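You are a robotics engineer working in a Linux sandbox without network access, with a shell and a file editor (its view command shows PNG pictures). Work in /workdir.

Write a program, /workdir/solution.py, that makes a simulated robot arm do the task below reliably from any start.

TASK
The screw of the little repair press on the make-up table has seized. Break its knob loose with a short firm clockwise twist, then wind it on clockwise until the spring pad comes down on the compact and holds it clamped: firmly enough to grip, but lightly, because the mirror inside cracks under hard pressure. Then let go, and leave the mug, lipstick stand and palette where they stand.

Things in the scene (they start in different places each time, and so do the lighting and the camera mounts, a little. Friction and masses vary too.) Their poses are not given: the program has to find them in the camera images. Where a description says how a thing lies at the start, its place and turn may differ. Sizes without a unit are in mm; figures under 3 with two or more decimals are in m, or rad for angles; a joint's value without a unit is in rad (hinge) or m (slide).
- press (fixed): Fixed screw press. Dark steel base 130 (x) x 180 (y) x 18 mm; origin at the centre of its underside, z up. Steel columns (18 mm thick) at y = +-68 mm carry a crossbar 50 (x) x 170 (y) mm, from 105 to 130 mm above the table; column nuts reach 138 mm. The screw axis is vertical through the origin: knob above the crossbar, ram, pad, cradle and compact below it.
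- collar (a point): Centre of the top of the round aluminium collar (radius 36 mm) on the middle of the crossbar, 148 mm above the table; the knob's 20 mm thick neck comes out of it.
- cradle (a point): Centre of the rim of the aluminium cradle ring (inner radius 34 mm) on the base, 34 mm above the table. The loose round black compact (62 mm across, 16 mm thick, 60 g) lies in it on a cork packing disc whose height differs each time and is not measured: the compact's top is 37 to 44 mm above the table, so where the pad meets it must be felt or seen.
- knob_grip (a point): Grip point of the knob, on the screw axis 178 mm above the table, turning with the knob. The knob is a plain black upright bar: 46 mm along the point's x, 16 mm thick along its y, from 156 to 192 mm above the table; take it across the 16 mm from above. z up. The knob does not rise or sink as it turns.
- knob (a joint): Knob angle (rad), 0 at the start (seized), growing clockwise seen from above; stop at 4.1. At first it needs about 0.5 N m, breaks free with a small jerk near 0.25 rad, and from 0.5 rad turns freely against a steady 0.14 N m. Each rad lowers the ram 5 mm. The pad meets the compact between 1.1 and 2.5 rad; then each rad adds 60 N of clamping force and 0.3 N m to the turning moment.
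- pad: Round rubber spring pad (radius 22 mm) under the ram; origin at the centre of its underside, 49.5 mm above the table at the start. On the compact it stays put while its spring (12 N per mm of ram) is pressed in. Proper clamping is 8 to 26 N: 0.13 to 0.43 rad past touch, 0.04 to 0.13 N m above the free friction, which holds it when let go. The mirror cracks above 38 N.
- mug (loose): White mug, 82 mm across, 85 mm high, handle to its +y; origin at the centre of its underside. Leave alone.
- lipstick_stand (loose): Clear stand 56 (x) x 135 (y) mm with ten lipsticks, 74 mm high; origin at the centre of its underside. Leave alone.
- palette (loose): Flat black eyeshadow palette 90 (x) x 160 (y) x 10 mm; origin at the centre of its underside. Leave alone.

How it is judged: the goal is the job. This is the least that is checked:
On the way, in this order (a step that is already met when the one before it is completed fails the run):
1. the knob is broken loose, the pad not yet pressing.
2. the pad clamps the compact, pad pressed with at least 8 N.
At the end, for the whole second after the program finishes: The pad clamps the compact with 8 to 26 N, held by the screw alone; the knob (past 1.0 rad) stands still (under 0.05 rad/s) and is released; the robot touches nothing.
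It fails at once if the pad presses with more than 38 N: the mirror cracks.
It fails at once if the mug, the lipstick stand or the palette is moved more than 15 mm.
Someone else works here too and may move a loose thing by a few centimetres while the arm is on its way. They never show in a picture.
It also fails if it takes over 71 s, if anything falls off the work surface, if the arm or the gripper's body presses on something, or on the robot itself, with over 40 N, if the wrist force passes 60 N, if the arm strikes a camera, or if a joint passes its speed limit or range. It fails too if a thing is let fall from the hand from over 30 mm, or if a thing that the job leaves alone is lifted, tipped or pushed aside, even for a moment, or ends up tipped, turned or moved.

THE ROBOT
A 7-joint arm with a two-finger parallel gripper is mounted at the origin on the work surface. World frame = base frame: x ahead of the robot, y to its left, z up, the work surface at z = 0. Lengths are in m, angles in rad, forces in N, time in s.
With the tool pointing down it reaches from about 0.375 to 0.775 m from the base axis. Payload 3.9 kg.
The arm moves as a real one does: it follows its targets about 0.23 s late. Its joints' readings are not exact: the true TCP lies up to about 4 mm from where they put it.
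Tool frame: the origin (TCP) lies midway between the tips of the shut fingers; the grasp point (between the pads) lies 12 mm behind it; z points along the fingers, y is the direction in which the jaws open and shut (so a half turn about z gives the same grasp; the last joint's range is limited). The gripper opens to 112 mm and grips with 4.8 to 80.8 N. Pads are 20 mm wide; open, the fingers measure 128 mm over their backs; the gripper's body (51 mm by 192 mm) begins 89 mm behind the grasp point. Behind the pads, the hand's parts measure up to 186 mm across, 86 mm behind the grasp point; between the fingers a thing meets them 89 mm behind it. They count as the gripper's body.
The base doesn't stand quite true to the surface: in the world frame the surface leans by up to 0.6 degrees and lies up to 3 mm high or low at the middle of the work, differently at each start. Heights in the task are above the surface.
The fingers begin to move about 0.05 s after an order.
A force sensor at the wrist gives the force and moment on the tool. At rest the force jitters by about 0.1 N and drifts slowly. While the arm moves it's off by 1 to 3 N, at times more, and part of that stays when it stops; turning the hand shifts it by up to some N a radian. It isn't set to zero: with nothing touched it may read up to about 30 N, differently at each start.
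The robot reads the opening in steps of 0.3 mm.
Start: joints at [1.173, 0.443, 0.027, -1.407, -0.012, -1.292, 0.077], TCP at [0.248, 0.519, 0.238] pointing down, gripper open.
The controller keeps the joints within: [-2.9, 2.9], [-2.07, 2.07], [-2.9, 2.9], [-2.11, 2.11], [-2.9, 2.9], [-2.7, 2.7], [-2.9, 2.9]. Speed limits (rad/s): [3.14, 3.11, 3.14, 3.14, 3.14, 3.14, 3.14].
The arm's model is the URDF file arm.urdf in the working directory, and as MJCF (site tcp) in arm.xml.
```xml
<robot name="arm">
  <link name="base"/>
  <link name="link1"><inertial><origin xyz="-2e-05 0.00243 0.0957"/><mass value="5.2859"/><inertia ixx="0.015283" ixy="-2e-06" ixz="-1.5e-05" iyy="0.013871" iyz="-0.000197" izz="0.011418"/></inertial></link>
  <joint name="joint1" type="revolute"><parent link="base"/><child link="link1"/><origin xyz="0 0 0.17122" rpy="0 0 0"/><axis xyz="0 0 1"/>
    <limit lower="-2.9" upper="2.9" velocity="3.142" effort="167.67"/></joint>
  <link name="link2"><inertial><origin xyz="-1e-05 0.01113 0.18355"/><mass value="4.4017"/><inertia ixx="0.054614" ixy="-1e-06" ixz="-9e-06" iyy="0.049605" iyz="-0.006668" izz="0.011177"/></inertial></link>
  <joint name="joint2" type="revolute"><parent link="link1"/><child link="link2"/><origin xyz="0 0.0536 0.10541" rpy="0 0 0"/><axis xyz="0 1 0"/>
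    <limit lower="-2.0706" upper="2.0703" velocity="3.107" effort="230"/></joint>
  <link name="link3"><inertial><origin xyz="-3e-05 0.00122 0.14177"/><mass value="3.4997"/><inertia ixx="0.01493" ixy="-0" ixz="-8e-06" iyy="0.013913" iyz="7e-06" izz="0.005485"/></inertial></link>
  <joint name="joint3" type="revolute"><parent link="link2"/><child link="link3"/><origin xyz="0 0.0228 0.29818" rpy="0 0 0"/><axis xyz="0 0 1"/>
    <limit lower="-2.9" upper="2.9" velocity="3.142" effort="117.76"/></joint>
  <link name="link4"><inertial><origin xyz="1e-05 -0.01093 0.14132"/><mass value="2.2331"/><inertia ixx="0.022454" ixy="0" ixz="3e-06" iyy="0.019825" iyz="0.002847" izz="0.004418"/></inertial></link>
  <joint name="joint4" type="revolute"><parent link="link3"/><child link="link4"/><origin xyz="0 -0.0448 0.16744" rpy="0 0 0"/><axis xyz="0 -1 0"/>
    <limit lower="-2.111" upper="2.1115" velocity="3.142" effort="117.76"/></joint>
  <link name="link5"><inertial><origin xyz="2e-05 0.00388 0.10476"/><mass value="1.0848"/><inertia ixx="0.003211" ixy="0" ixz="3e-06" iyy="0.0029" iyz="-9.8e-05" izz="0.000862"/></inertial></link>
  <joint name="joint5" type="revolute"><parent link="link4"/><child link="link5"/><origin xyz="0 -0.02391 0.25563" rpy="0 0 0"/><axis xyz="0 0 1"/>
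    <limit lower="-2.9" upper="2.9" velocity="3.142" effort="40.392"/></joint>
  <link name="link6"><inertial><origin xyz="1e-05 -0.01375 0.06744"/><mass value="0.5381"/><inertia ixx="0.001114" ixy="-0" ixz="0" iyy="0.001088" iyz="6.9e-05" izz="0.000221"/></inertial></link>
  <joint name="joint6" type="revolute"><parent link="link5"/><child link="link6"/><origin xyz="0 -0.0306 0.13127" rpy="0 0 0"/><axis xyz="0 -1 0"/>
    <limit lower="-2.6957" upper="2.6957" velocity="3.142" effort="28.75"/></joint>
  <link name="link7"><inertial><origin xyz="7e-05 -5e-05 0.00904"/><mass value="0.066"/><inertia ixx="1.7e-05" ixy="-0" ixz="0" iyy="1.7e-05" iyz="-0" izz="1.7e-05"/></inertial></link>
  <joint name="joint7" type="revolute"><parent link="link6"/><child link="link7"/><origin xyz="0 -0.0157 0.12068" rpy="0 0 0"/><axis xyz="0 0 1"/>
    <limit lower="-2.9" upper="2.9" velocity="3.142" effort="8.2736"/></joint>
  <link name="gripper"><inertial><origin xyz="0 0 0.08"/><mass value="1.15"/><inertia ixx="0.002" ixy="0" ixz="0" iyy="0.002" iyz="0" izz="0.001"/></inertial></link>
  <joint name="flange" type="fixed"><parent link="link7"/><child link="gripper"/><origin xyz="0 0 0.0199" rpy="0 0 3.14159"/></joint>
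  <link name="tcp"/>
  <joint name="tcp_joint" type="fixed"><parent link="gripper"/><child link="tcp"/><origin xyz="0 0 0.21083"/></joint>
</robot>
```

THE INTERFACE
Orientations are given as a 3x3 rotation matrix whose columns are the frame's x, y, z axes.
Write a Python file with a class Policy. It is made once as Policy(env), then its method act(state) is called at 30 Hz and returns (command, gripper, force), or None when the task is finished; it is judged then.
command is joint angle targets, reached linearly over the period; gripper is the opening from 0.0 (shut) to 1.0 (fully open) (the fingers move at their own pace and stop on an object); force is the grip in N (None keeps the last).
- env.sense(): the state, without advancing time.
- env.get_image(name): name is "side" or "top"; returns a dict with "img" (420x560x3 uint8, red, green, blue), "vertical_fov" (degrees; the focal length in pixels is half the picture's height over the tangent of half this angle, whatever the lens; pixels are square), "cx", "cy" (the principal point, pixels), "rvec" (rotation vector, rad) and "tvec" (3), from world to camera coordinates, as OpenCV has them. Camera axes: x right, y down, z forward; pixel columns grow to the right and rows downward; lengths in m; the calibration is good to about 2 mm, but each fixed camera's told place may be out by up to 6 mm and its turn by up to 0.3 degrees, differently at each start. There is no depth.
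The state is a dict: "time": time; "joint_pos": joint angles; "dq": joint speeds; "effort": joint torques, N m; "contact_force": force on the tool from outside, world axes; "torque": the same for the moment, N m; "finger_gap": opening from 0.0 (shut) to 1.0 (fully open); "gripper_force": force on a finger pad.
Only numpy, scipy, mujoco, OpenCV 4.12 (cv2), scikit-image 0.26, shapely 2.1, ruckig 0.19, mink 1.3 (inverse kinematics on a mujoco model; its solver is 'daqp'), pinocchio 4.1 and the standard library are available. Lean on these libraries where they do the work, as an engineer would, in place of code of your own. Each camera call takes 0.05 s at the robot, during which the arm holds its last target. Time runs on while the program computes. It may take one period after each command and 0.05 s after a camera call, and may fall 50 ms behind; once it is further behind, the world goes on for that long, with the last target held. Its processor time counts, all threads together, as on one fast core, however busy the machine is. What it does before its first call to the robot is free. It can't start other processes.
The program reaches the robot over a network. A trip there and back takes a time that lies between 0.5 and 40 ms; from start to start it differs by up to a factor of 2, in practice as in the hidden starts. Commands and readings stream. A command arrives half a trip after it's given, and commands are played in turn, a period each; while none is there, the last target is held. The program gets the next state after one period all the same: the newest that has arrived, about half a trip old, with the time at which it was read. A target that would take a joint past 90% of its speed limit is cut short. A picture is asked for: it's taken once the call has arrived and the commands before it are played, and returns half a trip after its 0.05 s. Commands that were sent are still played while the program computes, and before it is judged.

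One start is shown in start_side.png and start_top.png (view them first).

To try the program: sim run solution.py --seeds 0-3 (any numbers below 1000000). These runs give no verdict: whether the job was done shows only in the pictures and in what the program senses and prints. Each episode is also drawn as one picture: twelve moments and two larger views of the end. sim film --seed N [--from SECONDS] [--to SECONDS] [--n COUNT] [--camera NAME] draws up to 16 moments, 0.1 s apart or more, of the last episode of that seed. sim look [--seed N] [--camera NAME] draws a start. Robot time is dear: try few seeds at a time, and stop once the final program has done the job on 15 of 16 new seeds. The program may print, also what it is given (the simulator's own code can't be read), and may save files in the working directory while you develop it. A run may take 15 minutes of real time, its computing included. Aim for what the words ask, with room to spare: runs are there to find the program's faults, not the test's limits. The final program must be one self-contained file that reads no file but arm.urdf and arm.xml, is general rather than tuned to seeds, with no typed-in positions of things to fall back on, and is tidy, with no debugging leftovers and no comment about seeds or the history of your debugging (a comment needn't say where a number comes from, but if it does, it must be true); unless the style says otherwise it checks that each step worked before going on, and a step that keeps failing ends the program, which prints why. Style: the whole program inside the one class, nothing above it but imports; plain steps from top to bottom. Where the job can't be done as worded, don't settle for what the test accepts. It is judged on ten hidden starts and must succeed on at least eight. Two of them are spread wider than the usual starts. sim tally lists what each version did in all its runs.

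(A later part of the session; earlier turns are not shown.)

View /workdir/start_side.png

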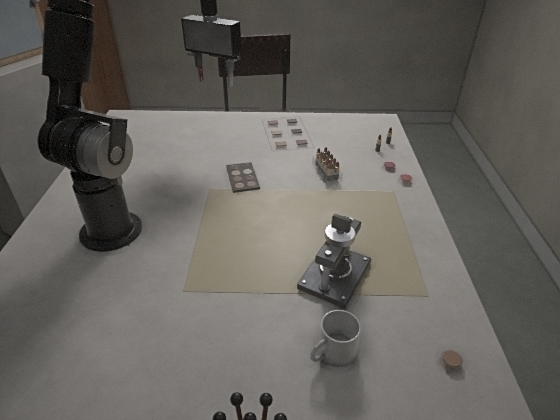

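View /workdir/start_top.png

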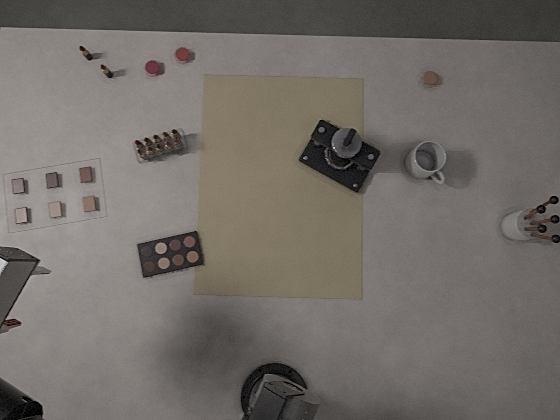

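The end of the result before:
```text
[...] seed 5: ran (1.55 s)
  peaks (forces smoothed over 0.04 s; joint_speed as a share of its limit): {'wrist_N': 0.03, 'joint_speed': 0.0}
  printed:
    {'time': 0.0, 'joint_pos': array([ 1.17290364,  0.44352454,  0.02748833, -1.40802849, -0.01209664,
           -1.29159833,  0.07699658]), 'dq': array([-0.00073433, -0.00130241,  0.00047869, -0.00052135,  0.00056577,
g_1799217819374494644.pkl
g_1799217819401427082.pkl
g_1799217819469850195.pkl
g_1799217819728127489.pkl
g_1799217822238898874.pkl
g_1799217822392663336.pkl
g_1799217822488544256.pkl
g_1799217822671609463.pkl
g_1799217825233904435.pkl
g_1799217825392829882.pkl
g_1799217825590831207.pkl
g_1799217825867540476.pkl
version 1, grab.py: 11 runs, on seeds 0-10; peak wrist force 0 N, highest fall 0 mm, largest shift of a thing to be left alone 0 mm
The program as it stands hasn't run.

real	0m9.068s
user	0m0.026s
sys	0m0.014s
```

```bash
cd /workdir; cat > /tmp/m.py <<'E'
import cv2,glob,pickle,numpy as np
D=[pickle.load(open(f,'rb')) for f in sorted(glob.glob('data/g_*.pkl'))]
for n in('top','side'):
    cv2.imwrite(f'/tmp/{n}.png',cv2.vconcat([cv2.hconcat([d[n][0]['img'][...,::-1] for d in D[i:i+4]]) for i in(0,4,8)]))
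print(np.std(D[0]['top'][0]['img'].astype(float)-D[0]['top'][1]['img']))
E
python3 /tmp/m.py
```

View /tmp/top.png

View /tmp/side.png

```text
2.756330202315728
```

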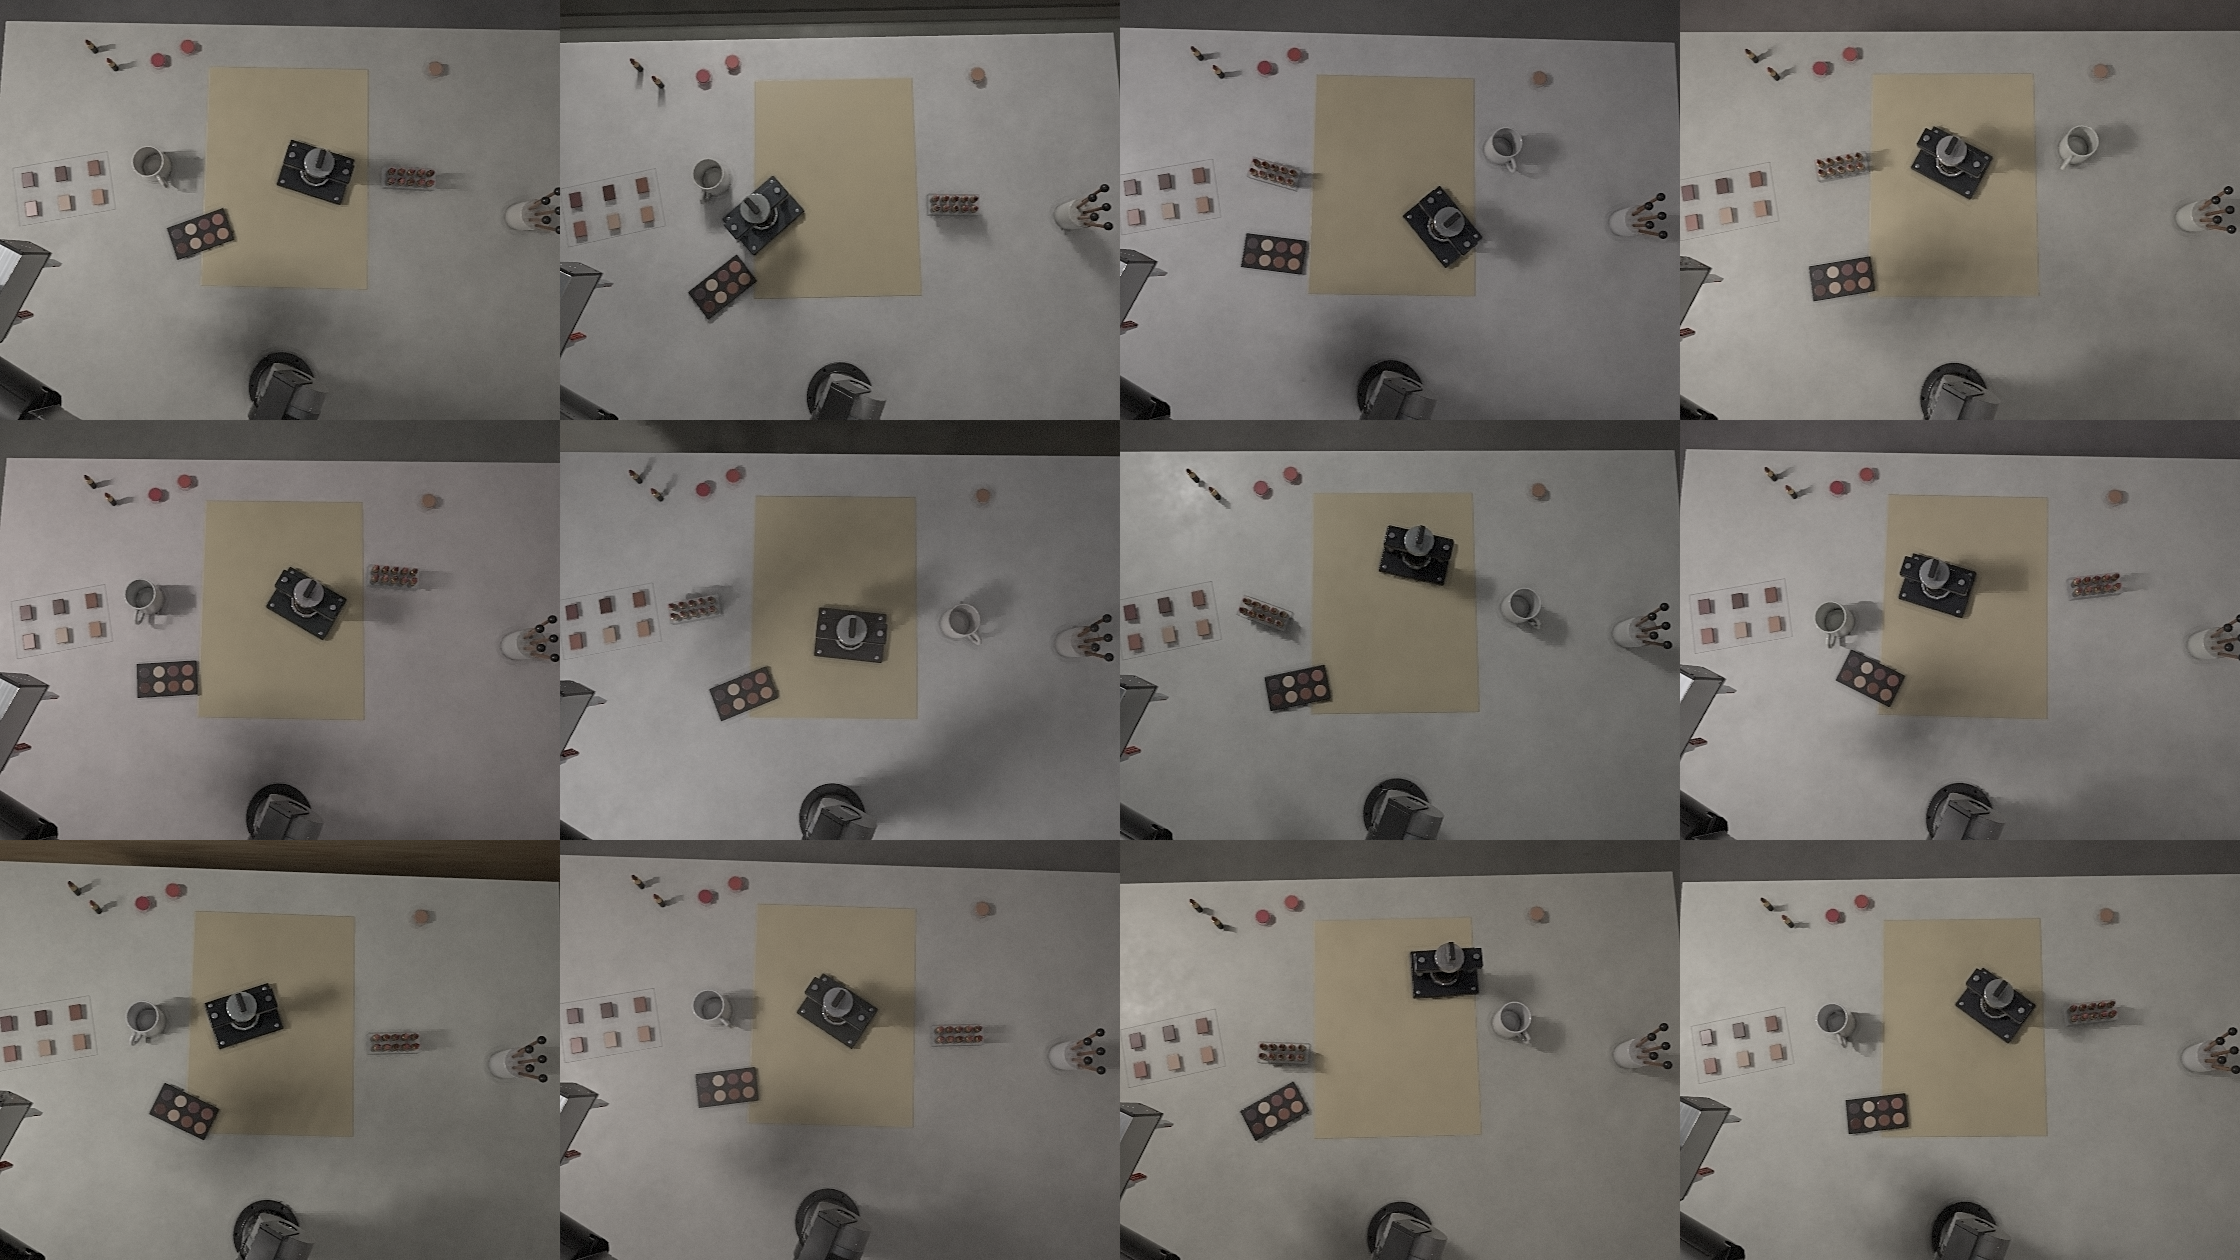

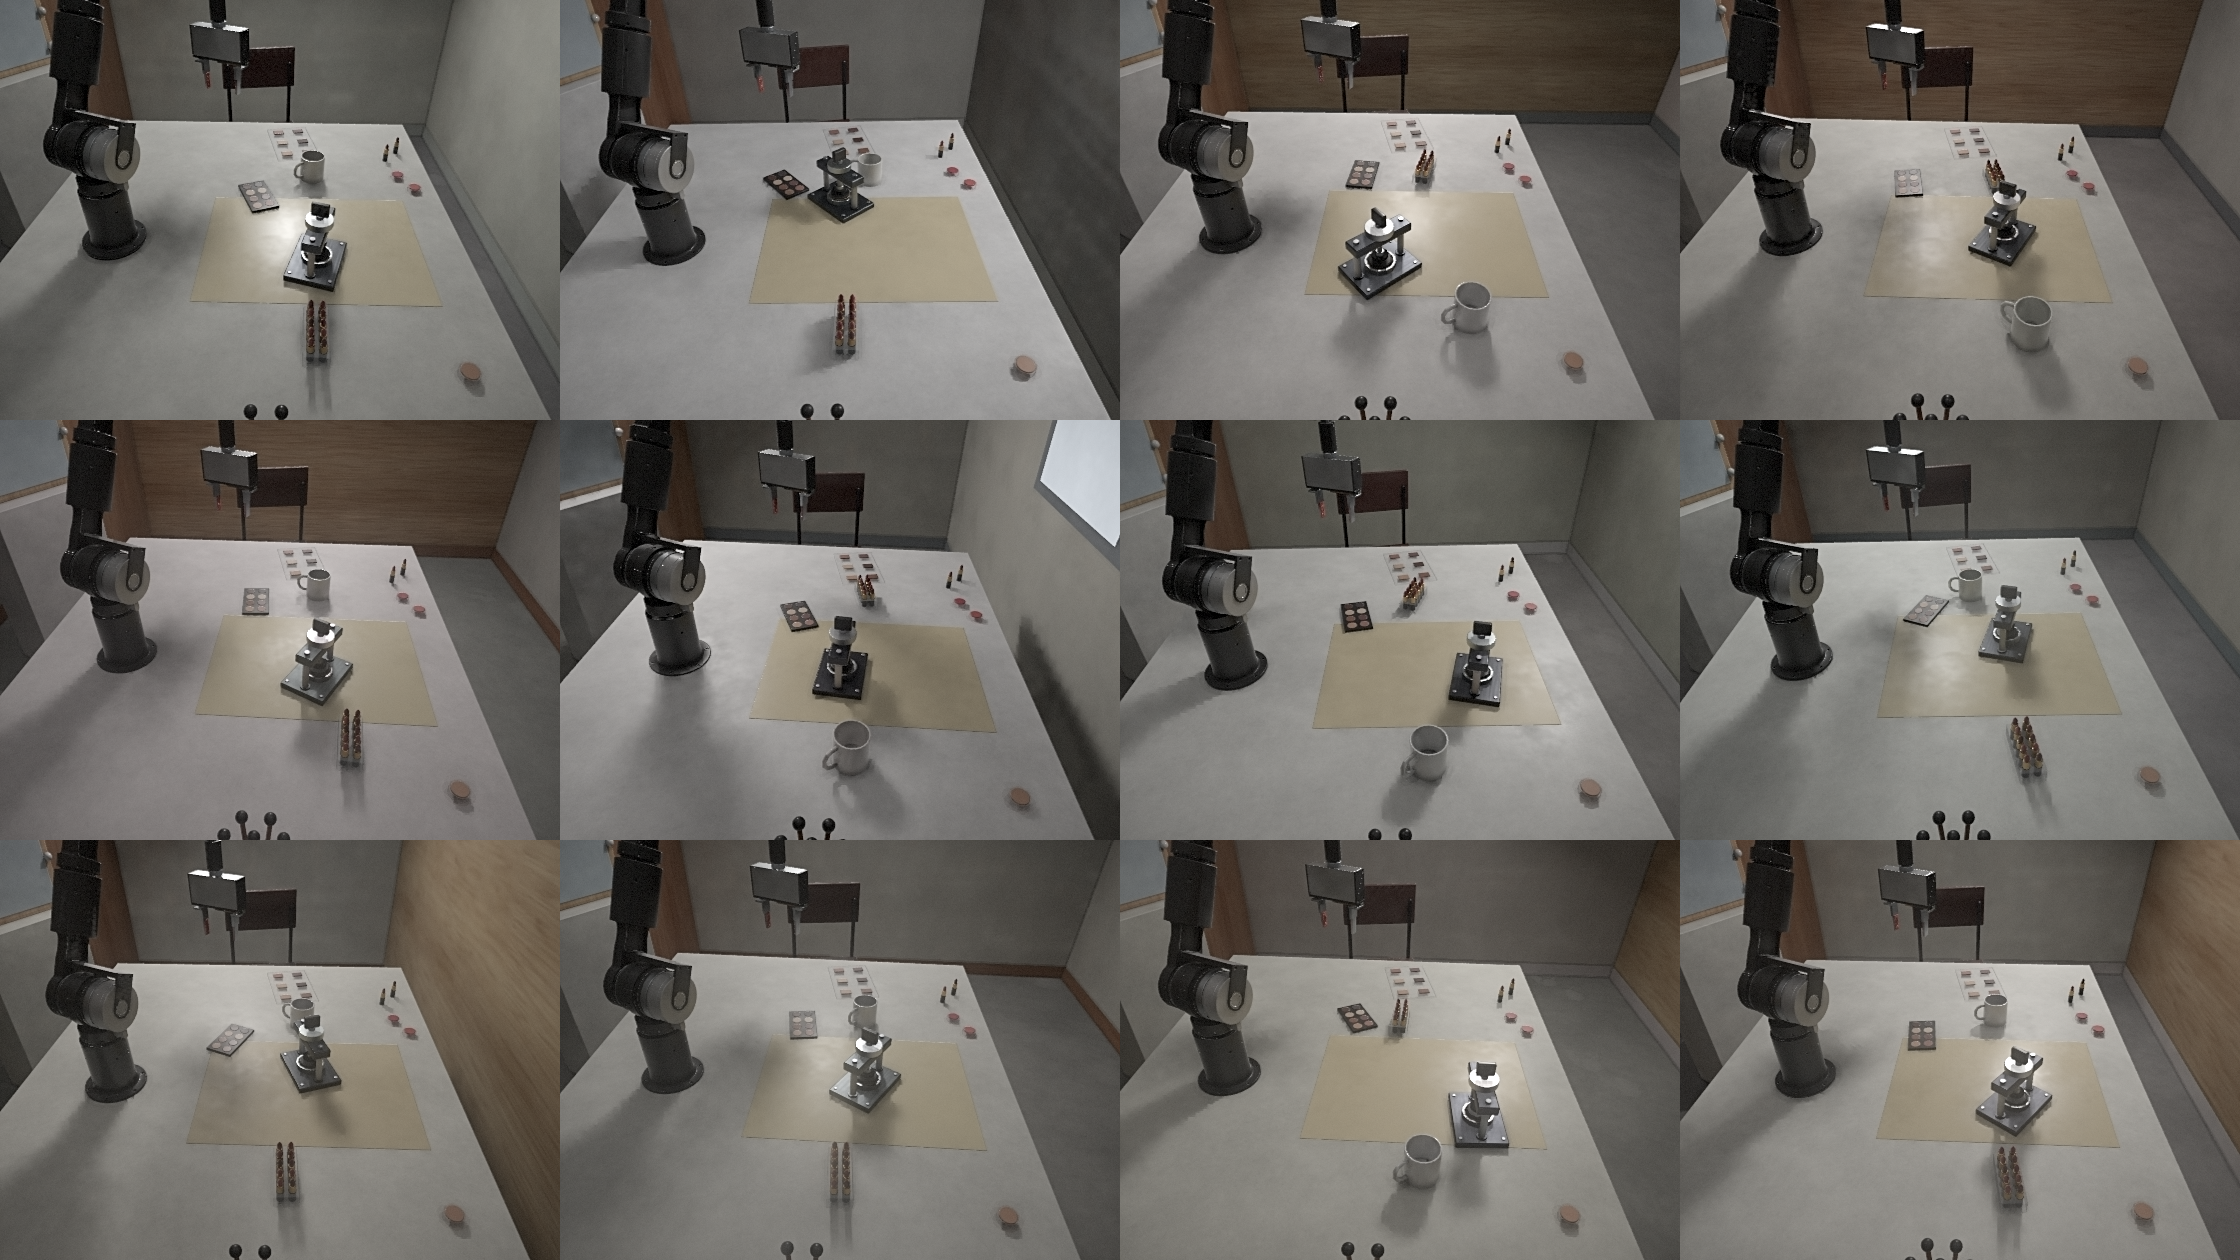

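```bash
cd /workdir; cat > vis.py <<'E'
import cv2, numpy as np
from scipy.optimize import minimize
from skimage.feature import peak_local_max
class V:
    def project(self, shot, points):
        return cv2.projectPoints(points, shot["rvec"], shot["tvec"], shot["K"], None)[0][:, 0]

    def on_plane(self, shot, pixel, height):
        rot = cv2.Rodrigues(shot["rvec"])[0]
        eye = -rot.T @ shot["tvec"]
        ray = rot.T @ np.linalg.solve(shot["K"], [*pixel, 1.0])
        return (eye + ray * (height - eye[2]) / ray[2])[:2]

    def press_parts(self):
        def prism(outline, low, high):
            return np.array([[*p, z] for z in (low, high) for p in outline]) / 1000
        def box(dx, dy, low, high):
            return prism([(i * dx / 2, j * dy / 2) for i in (-1, 1) for j in (-1, 1)], low, high)
        def disc(radius, y, low, high):
            turn = np.linspace(0, 2 * np.pi, 20, endpoint=False)
            return prism(np.c_[radius * np.cos(turn), y + radius * np.sin(turn)], low, high)
        return [(box(130, 180, 0, 18), 0.2), (disc(38, 0, 34, 34), 0.6), (disc(34, 0, 34, 40), 0.2),
                (box(50, 170, 105, 130), 0.2), (disc(8, 68, 130, 138), 0.6), (disc(8, -68, 130, 138), 0.6),
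                (disc(36, 0, 130, 148), 0.7), (box(46, 16, 156, 192), 0.25)]

    def sketch(self, shot, pose, corner, size, fine):
        x, y, yaw, knob_yaw = pose
        canvas = np.full((size * fine, size * fine), 255, np.uint8)
        for part in self.parts:
            a = knob_yaw if part is self.parts[-1] else yaw
            rot = np.array([[np.cos(a), -np.sin(a), 0], [np.sin(a), np.cos(a), 0], [0, 0, 1]])
            px = (self.project(shot, part[0] @ rot.T + [x, y, 0]) - corner + 0.5) * fine - 0.5
            cv2.fillConvexPoly(canvas, cv2.convexHull(np.int32(np.round(px * 16))), 255 * part[1], shift=4)
        return cv2.resize(canvas, (size, size), interpolation=cv2.INTER_AREA).astype(np.float32)

    def find(self, shots):
        self.parts=self.press_parts()
        shot = dict(shots[0])
        grey = np.mean([cv2.cvtColor(s["img"], cv2.COLOR_RGB2GRAY) for s in shots], axis=0).astype(np.float32)
        focal = grey.shape[0] / 2 / np.tan(np.radians(shot["vertical_fov"]) / 2)
        shot["K"] = np.array([[focal, 0, shot["cx"]], [0, focal, shot["cy"]], [0, 0, 1]])
        grey = np.minimum(grey / np.median(grey), 0.85)
        size, slack = 110, 20
        def window(corner, side):
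            return cv2.getRectSubPix(grey, (side, side), tuple(float(c) + (side - 1) / 2 for c in corner))
        best=(-1,None)
        for spot in peak_local_max(-cv2.blur(grey, (45, 45)), min_distance=15, num_peaks=8, exclude_border=20)[:, ::-1]:
            xy = self.on_plane(shot, spot, 0.06)
            if not 0.25 < np.linalg.norm(xy) < 0.9: continue
            corner = spot - size // 2
            around = window(corner - slack, size + 2 * slack)
            for yaw in np.radians(np.arange(-90, 90, 10)):
                match = cv2.matchTemplate(around, self.sketch(shot, [*xy, yaw, yaw], corner, size, 1), cv2.TM_CCOEFF_NORMED)
                _, score, _, at = cv2.minMaxLoc(match)
                if score > best[0]:
                    best = score, spot + at - slack, yaw
        score, spot, yaw = best
        corner = spot - size // 2
        seen = window(corner, size)
        def misfit(pose):
            return -cv2.matchTemplate(seen, self.sketch(shot, pose, corner, size, 4), cv2.TM_CCOEFF_NORMED)[0, 0]
        pose = np.array([*self.on_plane(shot, spot, 0.06), yaw, yaw])
        pose[3] = min(yaw + np.radians(np.arange(-90, 90, 10)), key=lambda a: misfit([*pose[:3], a]))
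        fit = minimize(misfit, pose, method="Nelder-Mead", options=dict(initial_simplex=np.vstack([pose, pose + np.diag([.004, .004, .08, .15])]), xatol=1e-3, fatol=1e-5, maxfev=300))
        return fit.x, score, -fit.fun, seen, self.sketch(shot, fit.x, corner, size, 4), fit.nfev
if __name__=='__main__':
    import glob,pickle,time
    out=[]
    for f in sorted(glob.glob('data/g_*.pkl')):
        d=pickle.load(open(f,'rb')); t=time.process_time()
        p,s0,s,a,b,n=V().find(d['top'])
        print(p.round(4),np.degrees(p[3]-p[2]).round(1),round(s0,3),round(s,3),n,round(time.process_time()-t,2))
        out.append(cv2.resize(np.hstack([a*290,b]).astype(np.uint8),None,fx=3,fy=3,interpolation=cv2.INTER_CUBIC))
    cv2.imwrite('/tmp/c.png',cv2.vconcat([cv2.hconcat(out[i:i+3]) for i in range(0,12,3)]))
E
python3 vis.py
```

View /tmp/c.png

```text
[ 0.5586 -0.0821 -0.2915 -0.3237] -1.8 0.869 0.926 117 0.31
[0.4653 0.2024 0.6933 0.6607] -1.9 0.758 0.803 89 0.33
[ 0.4379 -0.1315 -0.8715 -0.8622] 0.5 0.904 0.935 106 0.29
[ 0.6052  0.0034 -0.4932 -0.3819] 6.4 0.873 0.913 102 0.29
[ 0.5544 -0.0656 -0.5121 -0.4581] 3.1 0.869 0.909 98 0.28
[ 0.4667 -0.0454 -0.0904 -0.0835] 0.4 0.841 0.912 119 0.32
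[ 0.6662 -0.062  -0.2394 -0.1735] 3.8 0.892 0.931 119 0.33
[ 0.5927  0.0716 -0.2757 -0.0183] 14.7 0.854 0.912 130 0.32
[0.562  0.0726 0.3472 0.355 ] 0.4 0.873 0.92 117 0.33
[ 0.5561 -0.012  -0.5619 -0.429 ] 7.6 0.865 0.912 119 0.31
[ 0.694  -0.135   0.0425  0.008 ] -2.0 0.886 0.925 109 0.3
[ 0.5939 -0.0902 -0.6413 -0.5955] 2.6 0.87 0.919 101 0.28
```

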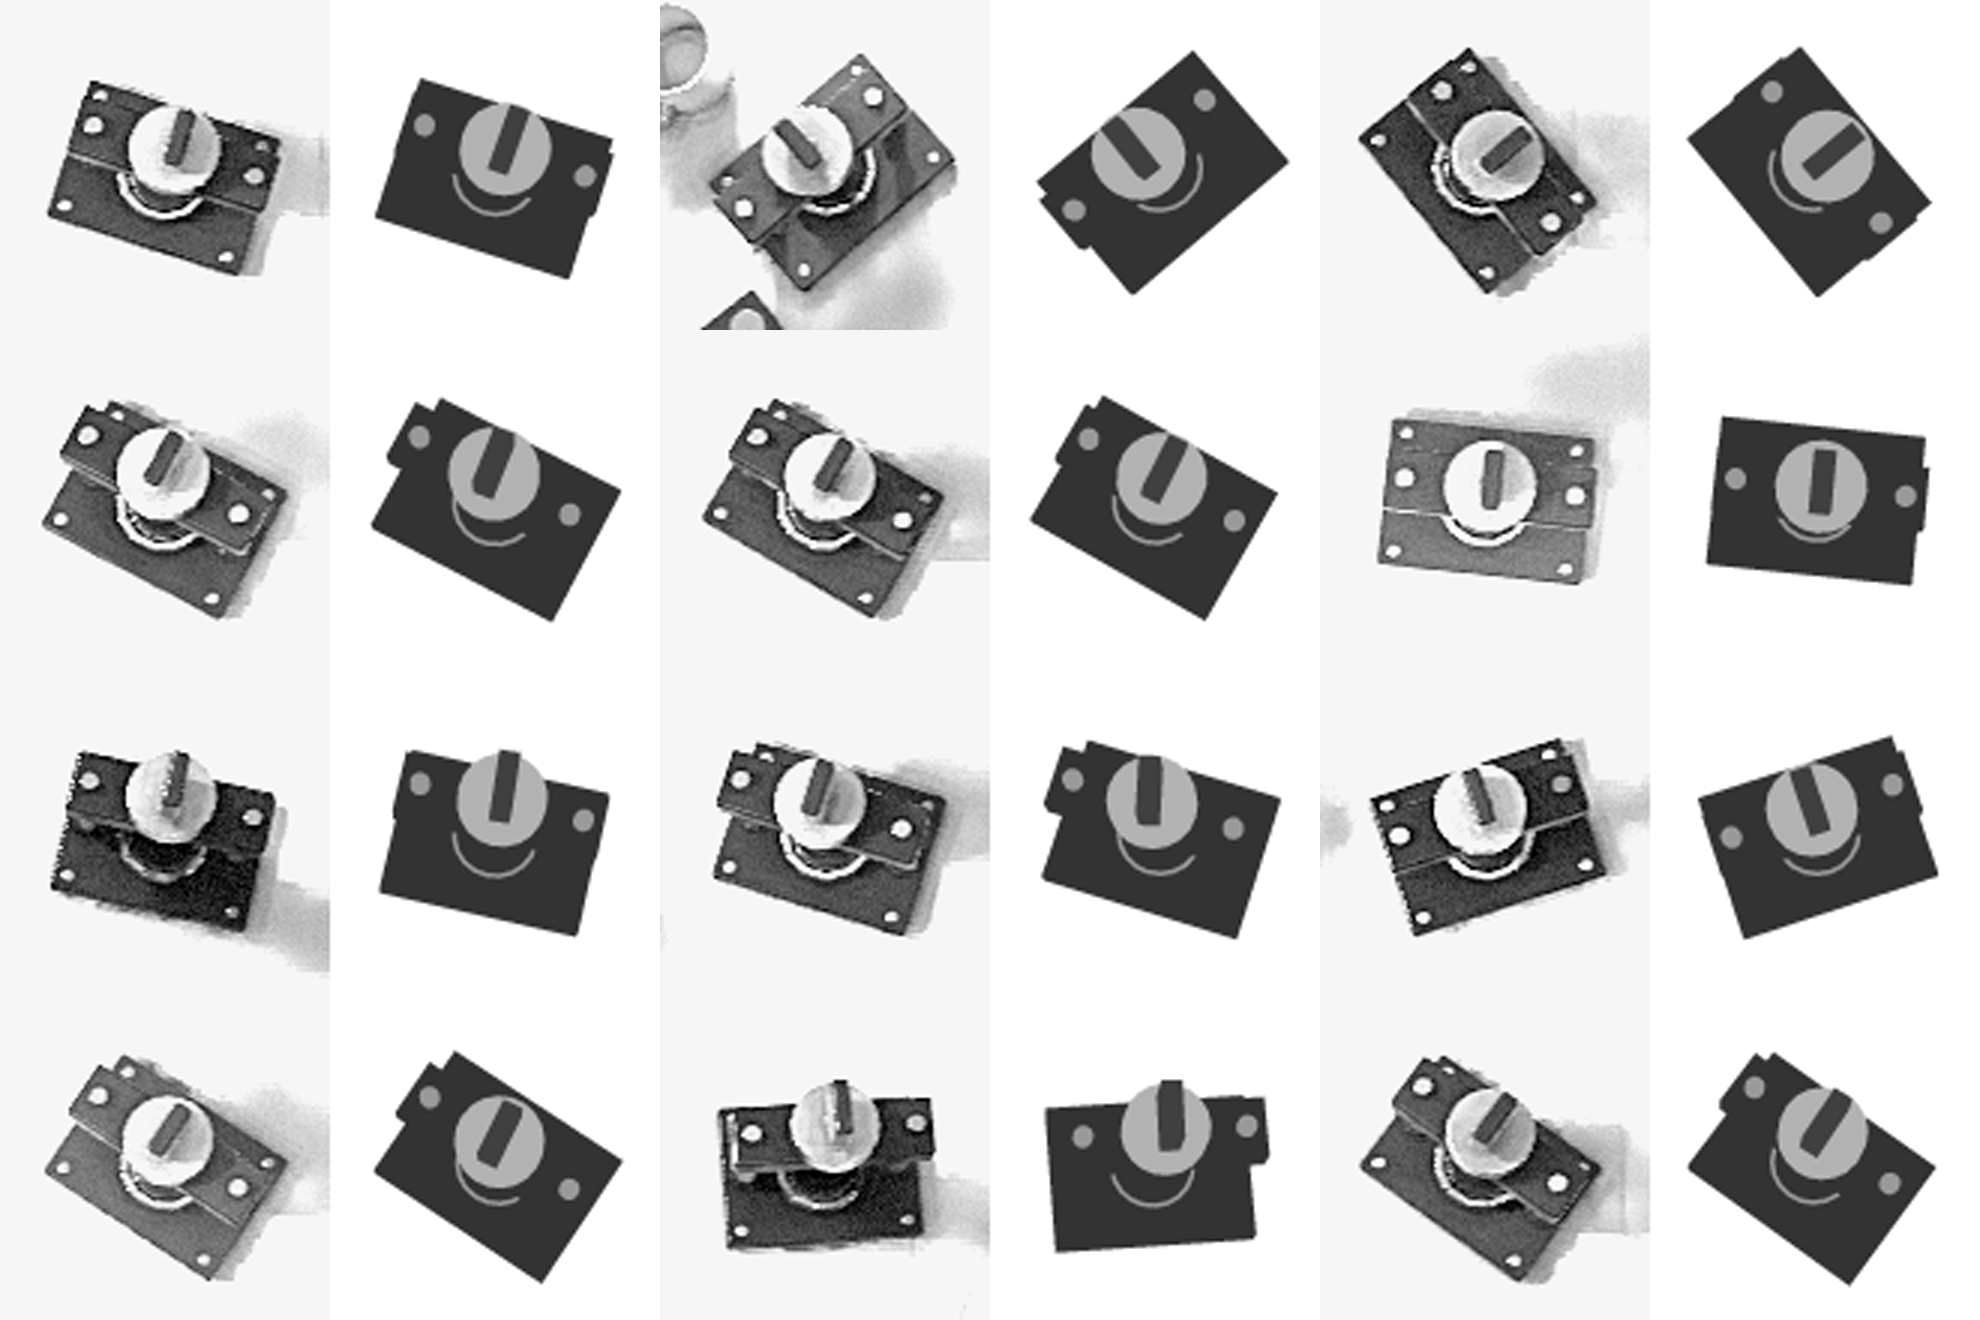

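```bash
cd /workdir; sed -i 's/(disc(36, 0, 130, 148), 0.7), (box(46, 16, 156, 192), 0.25)/(disc(36, 0, 148, 148), 0.85), (box(46, 16, 192, 192), 0.25)/; s/(disc(8, 68, 130, 138), 0.6), (disc(8, -68, 130, 138), 0.6)/(disc(8, 68, 138, 138), 0.8), (disc(8, -68, 138, 138), 0.8)/' vis.py; python3 vis.py
```

```text
[ 0.5584 -0.0821 -0.2891 -0.1552] 7.7 0.867 0.931 119 0.31
[0.4651 0.2017 0.6989 0.706 ] 0.4 0.765 0.819 103 0.33
[ 0.4381 -0.1311 -0.8748 -0.707 ] 9.6 0.901 0.938 120 0.31
[ 0.6049  0.0035 -0.4995 -0.4529] 2.7 0.879 0.925 127 0.32
[ 0.554  -0.0652 -0.5149 -0.4427] 4.1 0.87 0.919 113 0.29
[ 0.4667 -0.0454 -0.091  -0.0943] -0.2 0.842 0.925 125 0.33
[ 0.6656 -0.0616 -0.2395 -0.1799] 3.4 0.895 0.936 115 0.35
[ 0.5921  0.0715 -0.2757 -0.1909] 4.9 0.856 0.915 116 0.33
[0.5618 0.0726 0.3474 0.3579] 0.6 0.881 0.931 119 0.38
[ 0.5559 -0.0118 -0.5621 -0.4676] 5.4 0.868 0.922 133 0.38
[ 0.6936 -0.1344  0.0416  0.1492] 6.2 0.892 0.934 124 0.34
[ 0.5934 -0.09   -0.6374 -0.6236] 0.8 0.863 0.919 96 0.32
```

```bash
cd /workdir; cat > solution.py <<'E'
import cv2
import mujoco
import numpy as np
from ruckig import InputParameter, Ruckig, Trajectory
from scipy.optimize import least_squares, minimize
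from scipy.spatial.transform import Rotation
from skimage.feature import peak_local_max


class Policy:
    """Finds the press, centres the hand on its knob by touch, and winds it down by feel."""

    PERIOD = 1 / 30
    FULL_OPENING = 0.112
    KNOB_LENGTH, KNOB_THICKNESS = 0.046, 0.016
    GRIP_HEIGHT = 0.178 - 0.012     # TCP height that puts the pads on the knob's grip point
    CLEAR_HEIGHT = 0.245            # TCP height well above the knob
    LIGHT_GRIP, FIRM_GRIP = 6.0, 60.0

    def __init__(self, env):
        self.env = env
        self.model = mujoco.MjModel.from_xml_path("arm.xml")
        self.data = mujoco.MjData(self.model)
        self.parts = self.press_parts()
        self.state = None
        self.target = None
        self.opening, self.grip_force = 1.0, self.LIGHT_GRIP
        self.steps = self.job()

    def act(self, state):
        self.state = state
        if self.target is None:
            self.target = np.array(state["joint_pos"])
        try:
            next(self.steps)
        except StopIteration:
            return None
        return self.target.copy(), self.opening, self.grip_force

    def job(self):
        self.axis, self.knob_yaw = self.find_press()
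        self.plan_wrist()
        yield from self.move(self.joints_for(self.CLEAR_HEIGHT), 1.0)
        yield from self.wait(0.5)
        self.tag='dry'
        yield from self.move(self.joints_for(self.CLEAR_HEIGHT, 2.6), 0.6)
        yield from self.wait(0.6)
        self.tag='back'
        yield from self.move(self.joints_for(self.CLEAR_HEIGHT), 1.5)
        self.tag='down'
        yield from self.move(self.joints_for(self.GRIP_HEIGHT), 0.3)
        yield from self.wait(0.5)
        self.tag='centre'
        yield from self.centre(0.0, self.KNOB_THICKNESS)
        yield from self.centre(np.pi/2, self.KNOB_LENGTH)
        yield from self.centre(0.0, self.KNOB_THICKNESS)
        self.tag='zero'
        _, f0, t0 = yield from self.average(0.5)
        self.tag='grip'
        yield from self.fingers(0.0, self.LIGHT_GRIP)
        yield from self.fingers(0.0, self.FIRM_GRIP)
        print('firm', (yield from self.average(0.3)), f0, t0)
        self.tag='break'
        yield from self.move(self.joints_for(self.GRIP_HEIGHT, 0.6), 0.8)
        yield from self.wait(0.4)
        self.tag='wind'
        A=[];T=[]
        while self.target[6]<self.wrist_start+2.85:
            self.target[6]+=0.25*self.PERIOD
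            yield
            A.append(self.state['joint_pos'][6]-self.wrist_start);T.append(self.state['torque'][2])
            if A[-1]>1.05:
                base=np.mean([t for a,t in zip(A,T) if .75<a<1.05])
                if np.mean(T[-6:])-base>0.06: break
        self.tag='hold'
        yield from self.wait(1)
        self.tag='open'
        yield from self.fingers(0.07, self.LIGHT_GRIP)
        yield from self.wait(.5)
        self.tag='up'
        yield from self.move(self.joints_for(self.CLEAR_HEIGHT, self.target[6]-self.wrist_start), 0.4)
        yield from self.wait(.5)

    def centre(self, turn, width):
        yield from self.move(self.joints_for(self.GRIP_HEIGHT, turn), 1.5)
        yield from self.wait(0.4)
        for _ in range(3):
            _, zero, t0 = yield from self.average(0.2)
            yield from self.fingers(0.0, self.LIGHT_GRIP)
            gap, force, t1 = yield from self.average(0.2)
            pos,rot=self.tcp(self.state['joint_pos'])
            jaws = rot[:2, 1]
            push = (force - zero)[:2] @ jaws
            print('probe',round(self.state['time'],1),turn,round(gap*1000,2),(rot.T@(force-zero)).round(2),(rot.T@(t1-t0)).round(3),((pos[:2]-self.axis)*1000).round(2),self.state['gripper_force'])
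            yield from self.fingers(width+0.012, self.LIGHT_GRIP)
            if abs(push) < 2: break
            self.axis = pos[:2] + np.sign(push) * jaws * (gap - width) / 2
            yield from self.move(self.joints_for(self.GRIP_HEIGHT, turn), 0.3)
            yield from self.wait(0.4)
        yield from self.fingers(0.09, self.LIGHT_GRIP)

    # ---- Motion ----

    def wait(self, seconds):
        for _ in range(round(seconds / self.PERIOD)):
            yield

    def average(self, seconds):
        """Mean finger gap, force and moment while standing still."""
        readings = []
        for _ in self.wait(seconds):
            yield
            readings.append([self.state["finger_gap"], *self.state["contact_force"], *self.state["torque"]])
        mean = np.mean(readings, axis=0)
        return mean[0] * self.FULL_OPENING, mean[1:4], mean[4:]

    def fingers(self, gap, force):
        """Orders a finger gap and waits until the fingers have come to rest."""
        self.opening, self.grip_force = gap / self.FULL_OPENING, force
        gaps = []
        for _ in self.wait(4.0):
            yield
            gaps.append(self.state["finger_gap"] * self.FULL_OPENING)
            if len(gaps) >= 9 and np.ptp(gaps[-5:]) < 0.0004:
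                return

    def move(self, goal, speed):
        """Smooth straight move in joint space."""
        request, path = InputParameter(7), Trajectory(7)
        request.current_position, request.target_position = self.target, goal
        request.max_velocity = [speed] * 7
        request.max_acceleration = [3 * speed] * 7
        request.max_jerk = [20 * speed] * 7
        Ruckig(7).calculate(request, path)
        for t in np.arange(0, path.duration, self.PERIOD) + self.PERIOD:
            self.target = np.array(path.at_time(min(t, path.duration))[0])
            yield

    def tcp(self, joints):
        self.data.qpos[:] = joints
        mujoco.mj_kinematics(self.model, self.data)
        site = self.data.site("tcp")
        return site.xpos.copy(), site.xmat.reshape(3, 3).copy()

    def pose_error(self, joints, height):
        """Error from pointing down along the screw axis, jaws across the unturned knob."""
        pos, rot = self.tcp(joints)
        wanted = Rotation.from_euler("xz", [np.pi, self.knob_yaw]).as_matrix()
        return np.r_[pos - [*self.axis, height], 0.3 * Rotation.from_matrix(rot @ wanted.T).as_rotvec()]

    def plan_wrist(self):
        seed = self.target.copy()
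        seed[0] = np.arctan2(self.axis[1], self.axis[0])
        seed[[2, 4]] = 0
        x_axis = self.tcp(seed)[1][:, 0]
        wrist = seed[6] + np.arctan2(x_axis[1], x_axis[0]) - self.knob_yaw
        half_turns = np.round((wrist + 1.5) / np.pi)
        self.knob_yaw += half_turns * np.pi
        self.wrist_start = np.clip(wrist - half_turns * np.pi, -2.75, -0.25)
        self.posture = seed[:6]

    def joints_for(self, height, turn=0.0):
        """Joint angles with the TCP on the screw axis and the hand turned clockwise by the last joint."""
        low, high = self.model.jnt_range[:6].T
        fit = least_squares(lambda q: self.pose_error([*q, self.wrist_start], height),
                            self.posture, bounds=(low + 0.03, high - 0.03))
        self.posture = fit.x
        return np.r_[fit.x, self.wrist_start + turn]

    # ---- Vision ----

    def press_parts(self):
        """Convex parts of the press as seen from above, lowest first: (corners, shade)."""
        def box(dx, dy, *heights):
            return np.array([[i * dx / 2, j * dy / 2, z] for i in (-1, 1) for j in (-1, 1) for z in heights]) / 1000

        def disc(radius, y, z):
            turns = np.linspace(0, 2 * np.pi, 20, endpoint=False)
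            return np.array([[radius * np.cos(a), y + radius * np.sin(a), z] for a in turns]) / 1000

        return [(box(130, 180, 0, 18), 50), (disc(38, 0, 34), 150), (disc(34, 0, 34), 50),
                (box(50, 170, 105, 130), 50), (disc(8, 68, 138), 200), (disc(8, -68, 138), 200),
                (disc(36, 0, 148), 215), (box(46, 16, 192), 65)]

    def sketch(self, shot, pose, corner, size, fine):
        """Draws the press at pose (x, y, yaw) as it would look in a square window of the picture."""
        canvas = np.full((size * fine, size * fine), 255, np.uint8)
        rot = Rotation.from_euler("z", pose[2]).as_matrix()
        for corners, shade in self.parts:
            points = corners @ rot.T + [pose[0], pose[1], 0]
            pixels = cv2.projectPoints(points, shot["rvec"], shot["tvec"], shot["K"], None)[0][:, 0]
            pixels = (pixels - corner + 0.5) * fine - 0.5
            cv2.fillConvexPoly(canvas, cv2.convexHull(np.int32(np.round(pixels * 16))), shade, shift=4)
        return cv2.resize(canvas, (size, size), interpolation=cv2.INTER_AREA).astype(np.float32)

    def back_project(self, shot, pixel, height):
        rot = cv2.Rodrigues(shot["rvec"])[0]
        eye = -rot.T @ shot["tvec"]
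        ray = rot.T @ np.linalg.solve(shot["K"], [*pixel, 1.0])
        return (eye + ray * (height - eye[2]) / ray[2])[:2]

    def find_press(self):
        shots = [self.env.get_image("top") for _ in range(3)]
        grey = np.mean([cv2.cvtColor(s["img"], cv2.COLOR_RGB2GRAY) for s in shots], axis=0)
        grey = np.minimum(grey / np.median(grey), 0.85).astype(np.float32)
        shot = dict(shots[0])
        focal = grey.shape[0] / 2 / np.tan(np.radians(shot["vertical_fov"]) / 2)
        shot["K"] = np.array([[focal, 0, shot["cx"]], [0, focal, shot["cy"]], [0, 0, 1]])
        size, slack, mid_height = 110, 20, 0.06

        def window(corner, side):
            return cv2.getRectSubPix(grey, (side, side), tuple(float(c) + (side - 1) / 2 for c in corner))

        guesses = []
        for spot in peak_local_max(-cv2.blur(grey, (45, 45)), min_distance=15, num_peaks=12)[:, ::-1]:
            xy = self.back_project(shot, spot, mid_height)
            corner = spot - size // 2
            around = window(corner - slack, size + 2 * slack)
            for yaw in np.radians(np.arange(-90, 90, 10)):
                drawn = self.sketch(shot, [*xy, yaw], corner, size, 1)
                _, score, _, shift = cv2.minMaxLoc(cv2.matchTemplate(around, drawn, cv2.TM_CCOEFF_NORMED))
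                guesses.append((score, spot + shift - slack, yaw))
        _, spot, yaw = max(guesses, key=lambda guess: guess[0])

        corner = spot - size // 2
        seen = window(corner, size)
        start = np.array([*self.back_project(shot, spot, mid_height), yaw])
        fit = minimize(
            lambda pose: -cv2.matchTemplate(seen, self.sketch(shot, pose, corner, size, 4), cv2.TM_CCOEFF_NORMED)[0, 0],
            start, method="Nelder-Mead",
            options=dict(initial_simplex=np.vstack([start, start + np.diag([0.004, 0.004, 0.08])]),
                         xatol=1e-3, fatol=1e-5, maxfev=300))
        print(fit.x, fit.fun)
        return fit.x[:2], fit.x[2]
E
cat > logtail.py <<'E'

import pickle, time
_P = Policy
class Policy(_P):
    tag='start'
    def act(self, st):
        if not hasattr(self,'L'): self.L=[]
        r = super().act(st)
        self.L.append(dict(st, tag=self.tag, target=self.target.copy(), opening=self.opening, gf=self.grip_force))
        if r is None:
            fn='data/l_%d.pkl'%time.time_ns(); print(fn)
            pickle.dump(dict(L=self.L, w=getattr(self,'wrist_start',0)), open(fn,'wb'))
        return r
E
cat > /tmp/ik.py <<'E'
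import sys; sys.path.insert(0,'/workdir')
from solution import *
import time
q0=np.array([1.173, 0.443, 0.027, -1.407, -0.012, -1.292, 0.077])
p=Policy(None); worst=0; zmin=1; Q=[];T=[]
for r in (.38,.45,.55,.65,.72,.77):
  for b in (-.6,0,.6):
    for yaw in np.arange(-1.57,1.57,.1):
      p.target=q0.copy(); p.axis=r*np.array([np.cos(b),np.sin(b)]); p.knob_yaw=yaw; p.plan_wrist()
      t=time.process_time();a=p.joints_for(p.CLEAR_HEIGHT); T.append(time.process_time()-t);e1=np.abs(p.pose_error(a,p.CLEAR_HEIGHT)).max()
      g=p.joints_for(p.GRIP_HEIGHT); e2=np.abs(p.pose_error(g,p.GRIP_HEIGHT)).max()
      dev=np.linalg.norm(p.tcp((a+g)/2)[0][:2]-p.axis)
      if max(e1,e2)>1e-4 or dev>.003: print(r,b,round(yaw,2),e1,e2,dev,a.round(2))
      Q.append(g)
      zmin=min(zmin,min(p.tcp(q0+(a-q0)*s)[0][2] for s in np.linspace(0,1,20)))
print(zmin,np.min(Q,0).round(2),np.max(Q,0).round(2),np.mean(T),np.max(T))
E
python3 /tmp/ik.py | tail -40
```

```text
0.38 -0.6 -0.87 0.001215000938969854 5.554544660478536e-11 0.002346364746691495 [-0.75 -0.    0.26 -1.96 -0.01 -1.18 -2.75]
0.38 -0.6 -0.77 0.010966272818071426 0.007897629825516015 0.007437947139790062 [-0.72 -0.    0.29 -1.97 -0.05 -1.18 -2.75]
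0.38 0 -0.27 0.001537210804688068 6.829428643794034e-11 0.0023463606662845627 [-0.15 -0.    0.26 -1.96 -0.01 -1.18 -2.75]
0.38 0 -0.17 0.013217727383184852 0.009164568741549323 0.007437928496785825 [-0.12 -0.    0.29 -1.97 -0.05 -1.18 -2.75]
0.38 0.6 0.33 0.0013224220261895665 7.566340199612054e-11 0.002346358120899334 [ 0.45 -0.    0.26 -1.96 -0.01 -1.18 -2.75]
0.38 0.6 0.43 0.010852122368972074 0.009426714616368582 0.007438072195500991 [ 0.48 -0.    0.29 -1.97 -0.05 -1.18 -2.75]
0.45 -0.6 -0.77 4.575594293996542e-10 1.5637036367215986e-12 0.003725094061190847 [-1.39  0.06  0.99 -1.91 -0.06 -1.2  -2.75]
0.45 0 -0.17 5.448636918250965e-10 2.61620982139209e-12 0.0037250939798440263 [-0.79  0.06  0.99 -1.91 -0.06 -1.2  -2.75]
0.45 0.6 0.43 1.054927649729847e-09 3.0520277466504523e-12 0.003725093716800118 [-0.19  0.06  0.99 -1.91 -0.06 -1.2  -2.75]
0.72 -0.6 -0.67 4.544336527000506e-11 4.658369677486057e-09 0.004160188132458242 [-0.34  1.18 -1.34 -0.58  1.17 -1.78 -0.25]
0.72 0 -0.07 4.299781781475157e-11 4.244884085568541e-09 0.0041601881581413746 [ 0.26  1.18 -1.34 -0.58  1.17 -1.78 -0.25]
0.72 0.6 0.53 4.1497722025206935e-11 4.934638031528493e-09 0.00416018817428108 [ 0.86  1.18 -1.34 -0.58  1.17 -1.78 -0.25]
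0.77 -0.6 -0.67 0.0068274417680590505 7.050790697368019e-10 0.00207369450961247 [-0.54  1.37 -2.26 -0.42  2.15 -2.01 -0.25]
0.77 -0.6 -0.57 4.674549981889018e-09 4.6843980706856895e-12 0.012318978821677705 [-0.55  1.3  -1.95 -0.27  1.87 -1.93 -0.25]
0.77 -0.6 -0.47 1.5091680305055526e-13 5.967648597504649e-11 0.009280158387865816 [-0.48  1.19 -1.06 -0.27  0.98 -1.81 -0.25]
0.77 -0.6 -0.37 2.106603344204723e-09 3.47499806707674e-14 0.0033889934245482666 [-0.49  1.06 -0.37 -0.35  0.33 -1.75 -0.25]
0.77 0 -0.07 0.007035116716525264 6.989128913532879e-10 0.0020737452487281298 [ 0.06  1.37 -2.26 -0.42  2.15 -2.01 -0.25]
0.77 0 0.03 1.0602317563621904e-13 5.1618073094936386e-12 0.01231899414171493 [ 0.05  1.3  -1.95 -0.27  1.87 -1.93 -0.25]
0.77 0 0.13 2.652322805829499e-13 6.584716653396361e-11 0.00928015839148575 [ 0.12  1.19 -1.06 -0.27  0.98 -1.81 -0.25]
0.77 0 0.23 2.024892681153822e-09 3.4897688628023546e-14 0.0033889934856347493 [ 0.11  1.06 -0.37 -0.35  0.33 -1.75 -0.25]
0.77 0.6 0.53 0.0060889600246758 6.224945559019091e-10 0.002073784207874018 [ 0.66  1.37 -2.26 -0.42  2.15 -2.01 -0.25]
0.77 0.6 0.63 3.741638943122183e-10 4.37416727449932e-12 0.012318993756956312 [ 0.65  1.3  -1.95 -0.27  1.87 -1.93 -0.25]
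0.77 0.6 0.73 3.841429131695649e-13 5.0577486643277325e-11 0.0092801583936159 [ 0.72  1.19 -1.06 -0.27  0.98 -1.81 -0.25]
0.77 0.6 0.83 1.965159450168644e-09 2.8033131371785203e-14 0.003388993528439133 [ 0.71  1.06 -0.37 -0.35  0.33 -1.75 -0.25]
0.21695815917750233 [-0.94  0.1  -1.86 -2.08 -0.4  -1.84 -2.75] [ 1.45  1.41  0.52 -0.47  1.76 -0.96 -0.25] 0.005599759407986105 0.017101787000000535
```

```bash
cd /workdir; python3 - <<'E'
s=open('solution.py').read()
a=s.index("    def plan_wrist"); b=s.index("    # ---- Vision")
s=s[:a]+'''    def plan_wrist(self):
        seed = self.target.copy()
        seed[0] = np.arctan2(self.axis[1], self.axis[0])
        seed[[2, 4]] = 0
        x_axis = self.tcp(seed)[1][:, 0]
        wrist = seed[6] + np.arctan2(x_axis[1], x_axis[0]) - self.knob_yaw
        half_turns = np.round((wrist + 1.15) / np.pi)
        self.knob_yaw += half_turns * np.pi
        seed[6] = wrist - half_turns * np.pi
        self.posture = seed

    def joints_for(self, height, turn=0.0):
        """Joint angles with the TCP on the screw axis and the hand turned clockwise by the last joint."""
        low, high = self.model.jnt_range.T
        fit = least_squares(lambda q: np.r_[self.pose_error(q, height), q[2]],
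                            self.posture, bounds=(low + 0.02, high - 0.02))
        self.posture = fit.x
        self.wrist_start = fit.x[6]
        return fit.x + turn * np.eye(7)[6]

'''+s[b:]
s=s.replace("self.target[6]<self.wrist_start+2.85","self.target[6]<2.85").replace("self.CLEAR_HEIGHT, 2.6)","self.CLEAR_HEIGHT, 2.4)")
open('solution.py','w').write(s)
E
python3 /tmp/ik.py | tail -5; cat solution.py logtail.py > dev.py; sim run dev.py --seeds 0-1
```

```text
0.23853055742509777 [-0.55  0.13 -0.   -2.05  0.   -1.51 -2.62] [ 0.7   0.97 -0.   -0.67  0.   -0.96  0.47] 0.006249088866319461 0.009557802999999865
seed 0: ran (40.13 s, 0.32 s of it while the program computed)
  peaks (forces smoothed over 0.04 s; joint_speed as a share of its limit): {'wrist_N': 14.74, 'joint_speed': 0.48}
  printed:
    [ 0.60482451  0.00301563 -0.49391213] -0.9247995615005493
    probe 14.8 0.0 16.11 [ 1.74 -1.18 -4.29] [0.161 0.424 0.   ] [-0.24 -0.5 ] 6.000240594148636
    probe 19.0 1.5707963267948966 54.13 [  2.84 -12.14  -7.72] [2.928 0.679 0.099] [-1.11 -0.08] 6.031034141778946
    probe 20.9 1.5707963267948966 46.07 [-0.15 -0.44 -0.12] [ 0.136 -0.026  0.044] [-0.09  0.12] 5.98606064915657
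    probe 25.1 0.0 16.11 [ 1.13  1.48 -0.49] [-0.401  0.256  0.046] [ 0.05 -0.11] 5.98756805062294
    firm (np.float64(0.015861837644959857), array([  3.41359729,   8.39996532, -15.10896071]), array([ 0.43675893, -0.17976366, -0.19764729])) [  4.01238885   8.87771335 -15.79460738] [ 0.41765441 -0.23820942 -0.0300761 ]
    data/l_1799218054251221038.pkl
seed 1: ran (38.05 s, 0.36 s of it while the program computed)
  peaks (forces smoothed over 0.04 s; joint_speed as a share of its limit): {'wrist_N': 18.35, 'joint_speed': 0.48}
  printed:
    [0.46495843 0.20165646 0.69640613] -0.8176640272140503
    probe 12.9 0.0 24.17 [ 2.6  11.6   1.69] [-2.558  0.565 -0.117] [ 2.46 -2.8 ] 6.018341928720474
    probe 14.8 0.0 16.11 [0.32 2.6  1.45] [-0.438  0.095 -0.082] [ 0.09 -0.16] 6.017547994852066
    probe 16.5 0.0 16.11 [0.22 1.27 0.05] [-0.189  0.072 -0.059] [-0. -0.] 5.999180004000664
    probe 20.7 1.5707963267948966 46.07 [-0.93 -1.07 -1.4 ] [ 0.111 -0.197 -0.04 ] [0.3  0.42] 6.002416089177132
    probe 24.9 0.0 16.11 [-1.02 -1.14 -3.75] [ 0.302 -0.274 -0.063] [0.44 0.26] 5.981622934341431
    firm (np.float64(0.015861837644959857), array([ 2.2210337 , -9.73562299, -3.70787378]), array([-0.15024363, -0.01193365, -0.09878039])) [ 1.5056785  -8.82446297 -3.96924482] [-0.06623859  0.05258739 -0.14466814]
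    data/l_1799218054507114864.pkl
seed 0 drawn, picture: /workdir/pics/film_14_0.png
seed 1 drawn, picture: /workdir/pics/film_14_1.png
2 run
```

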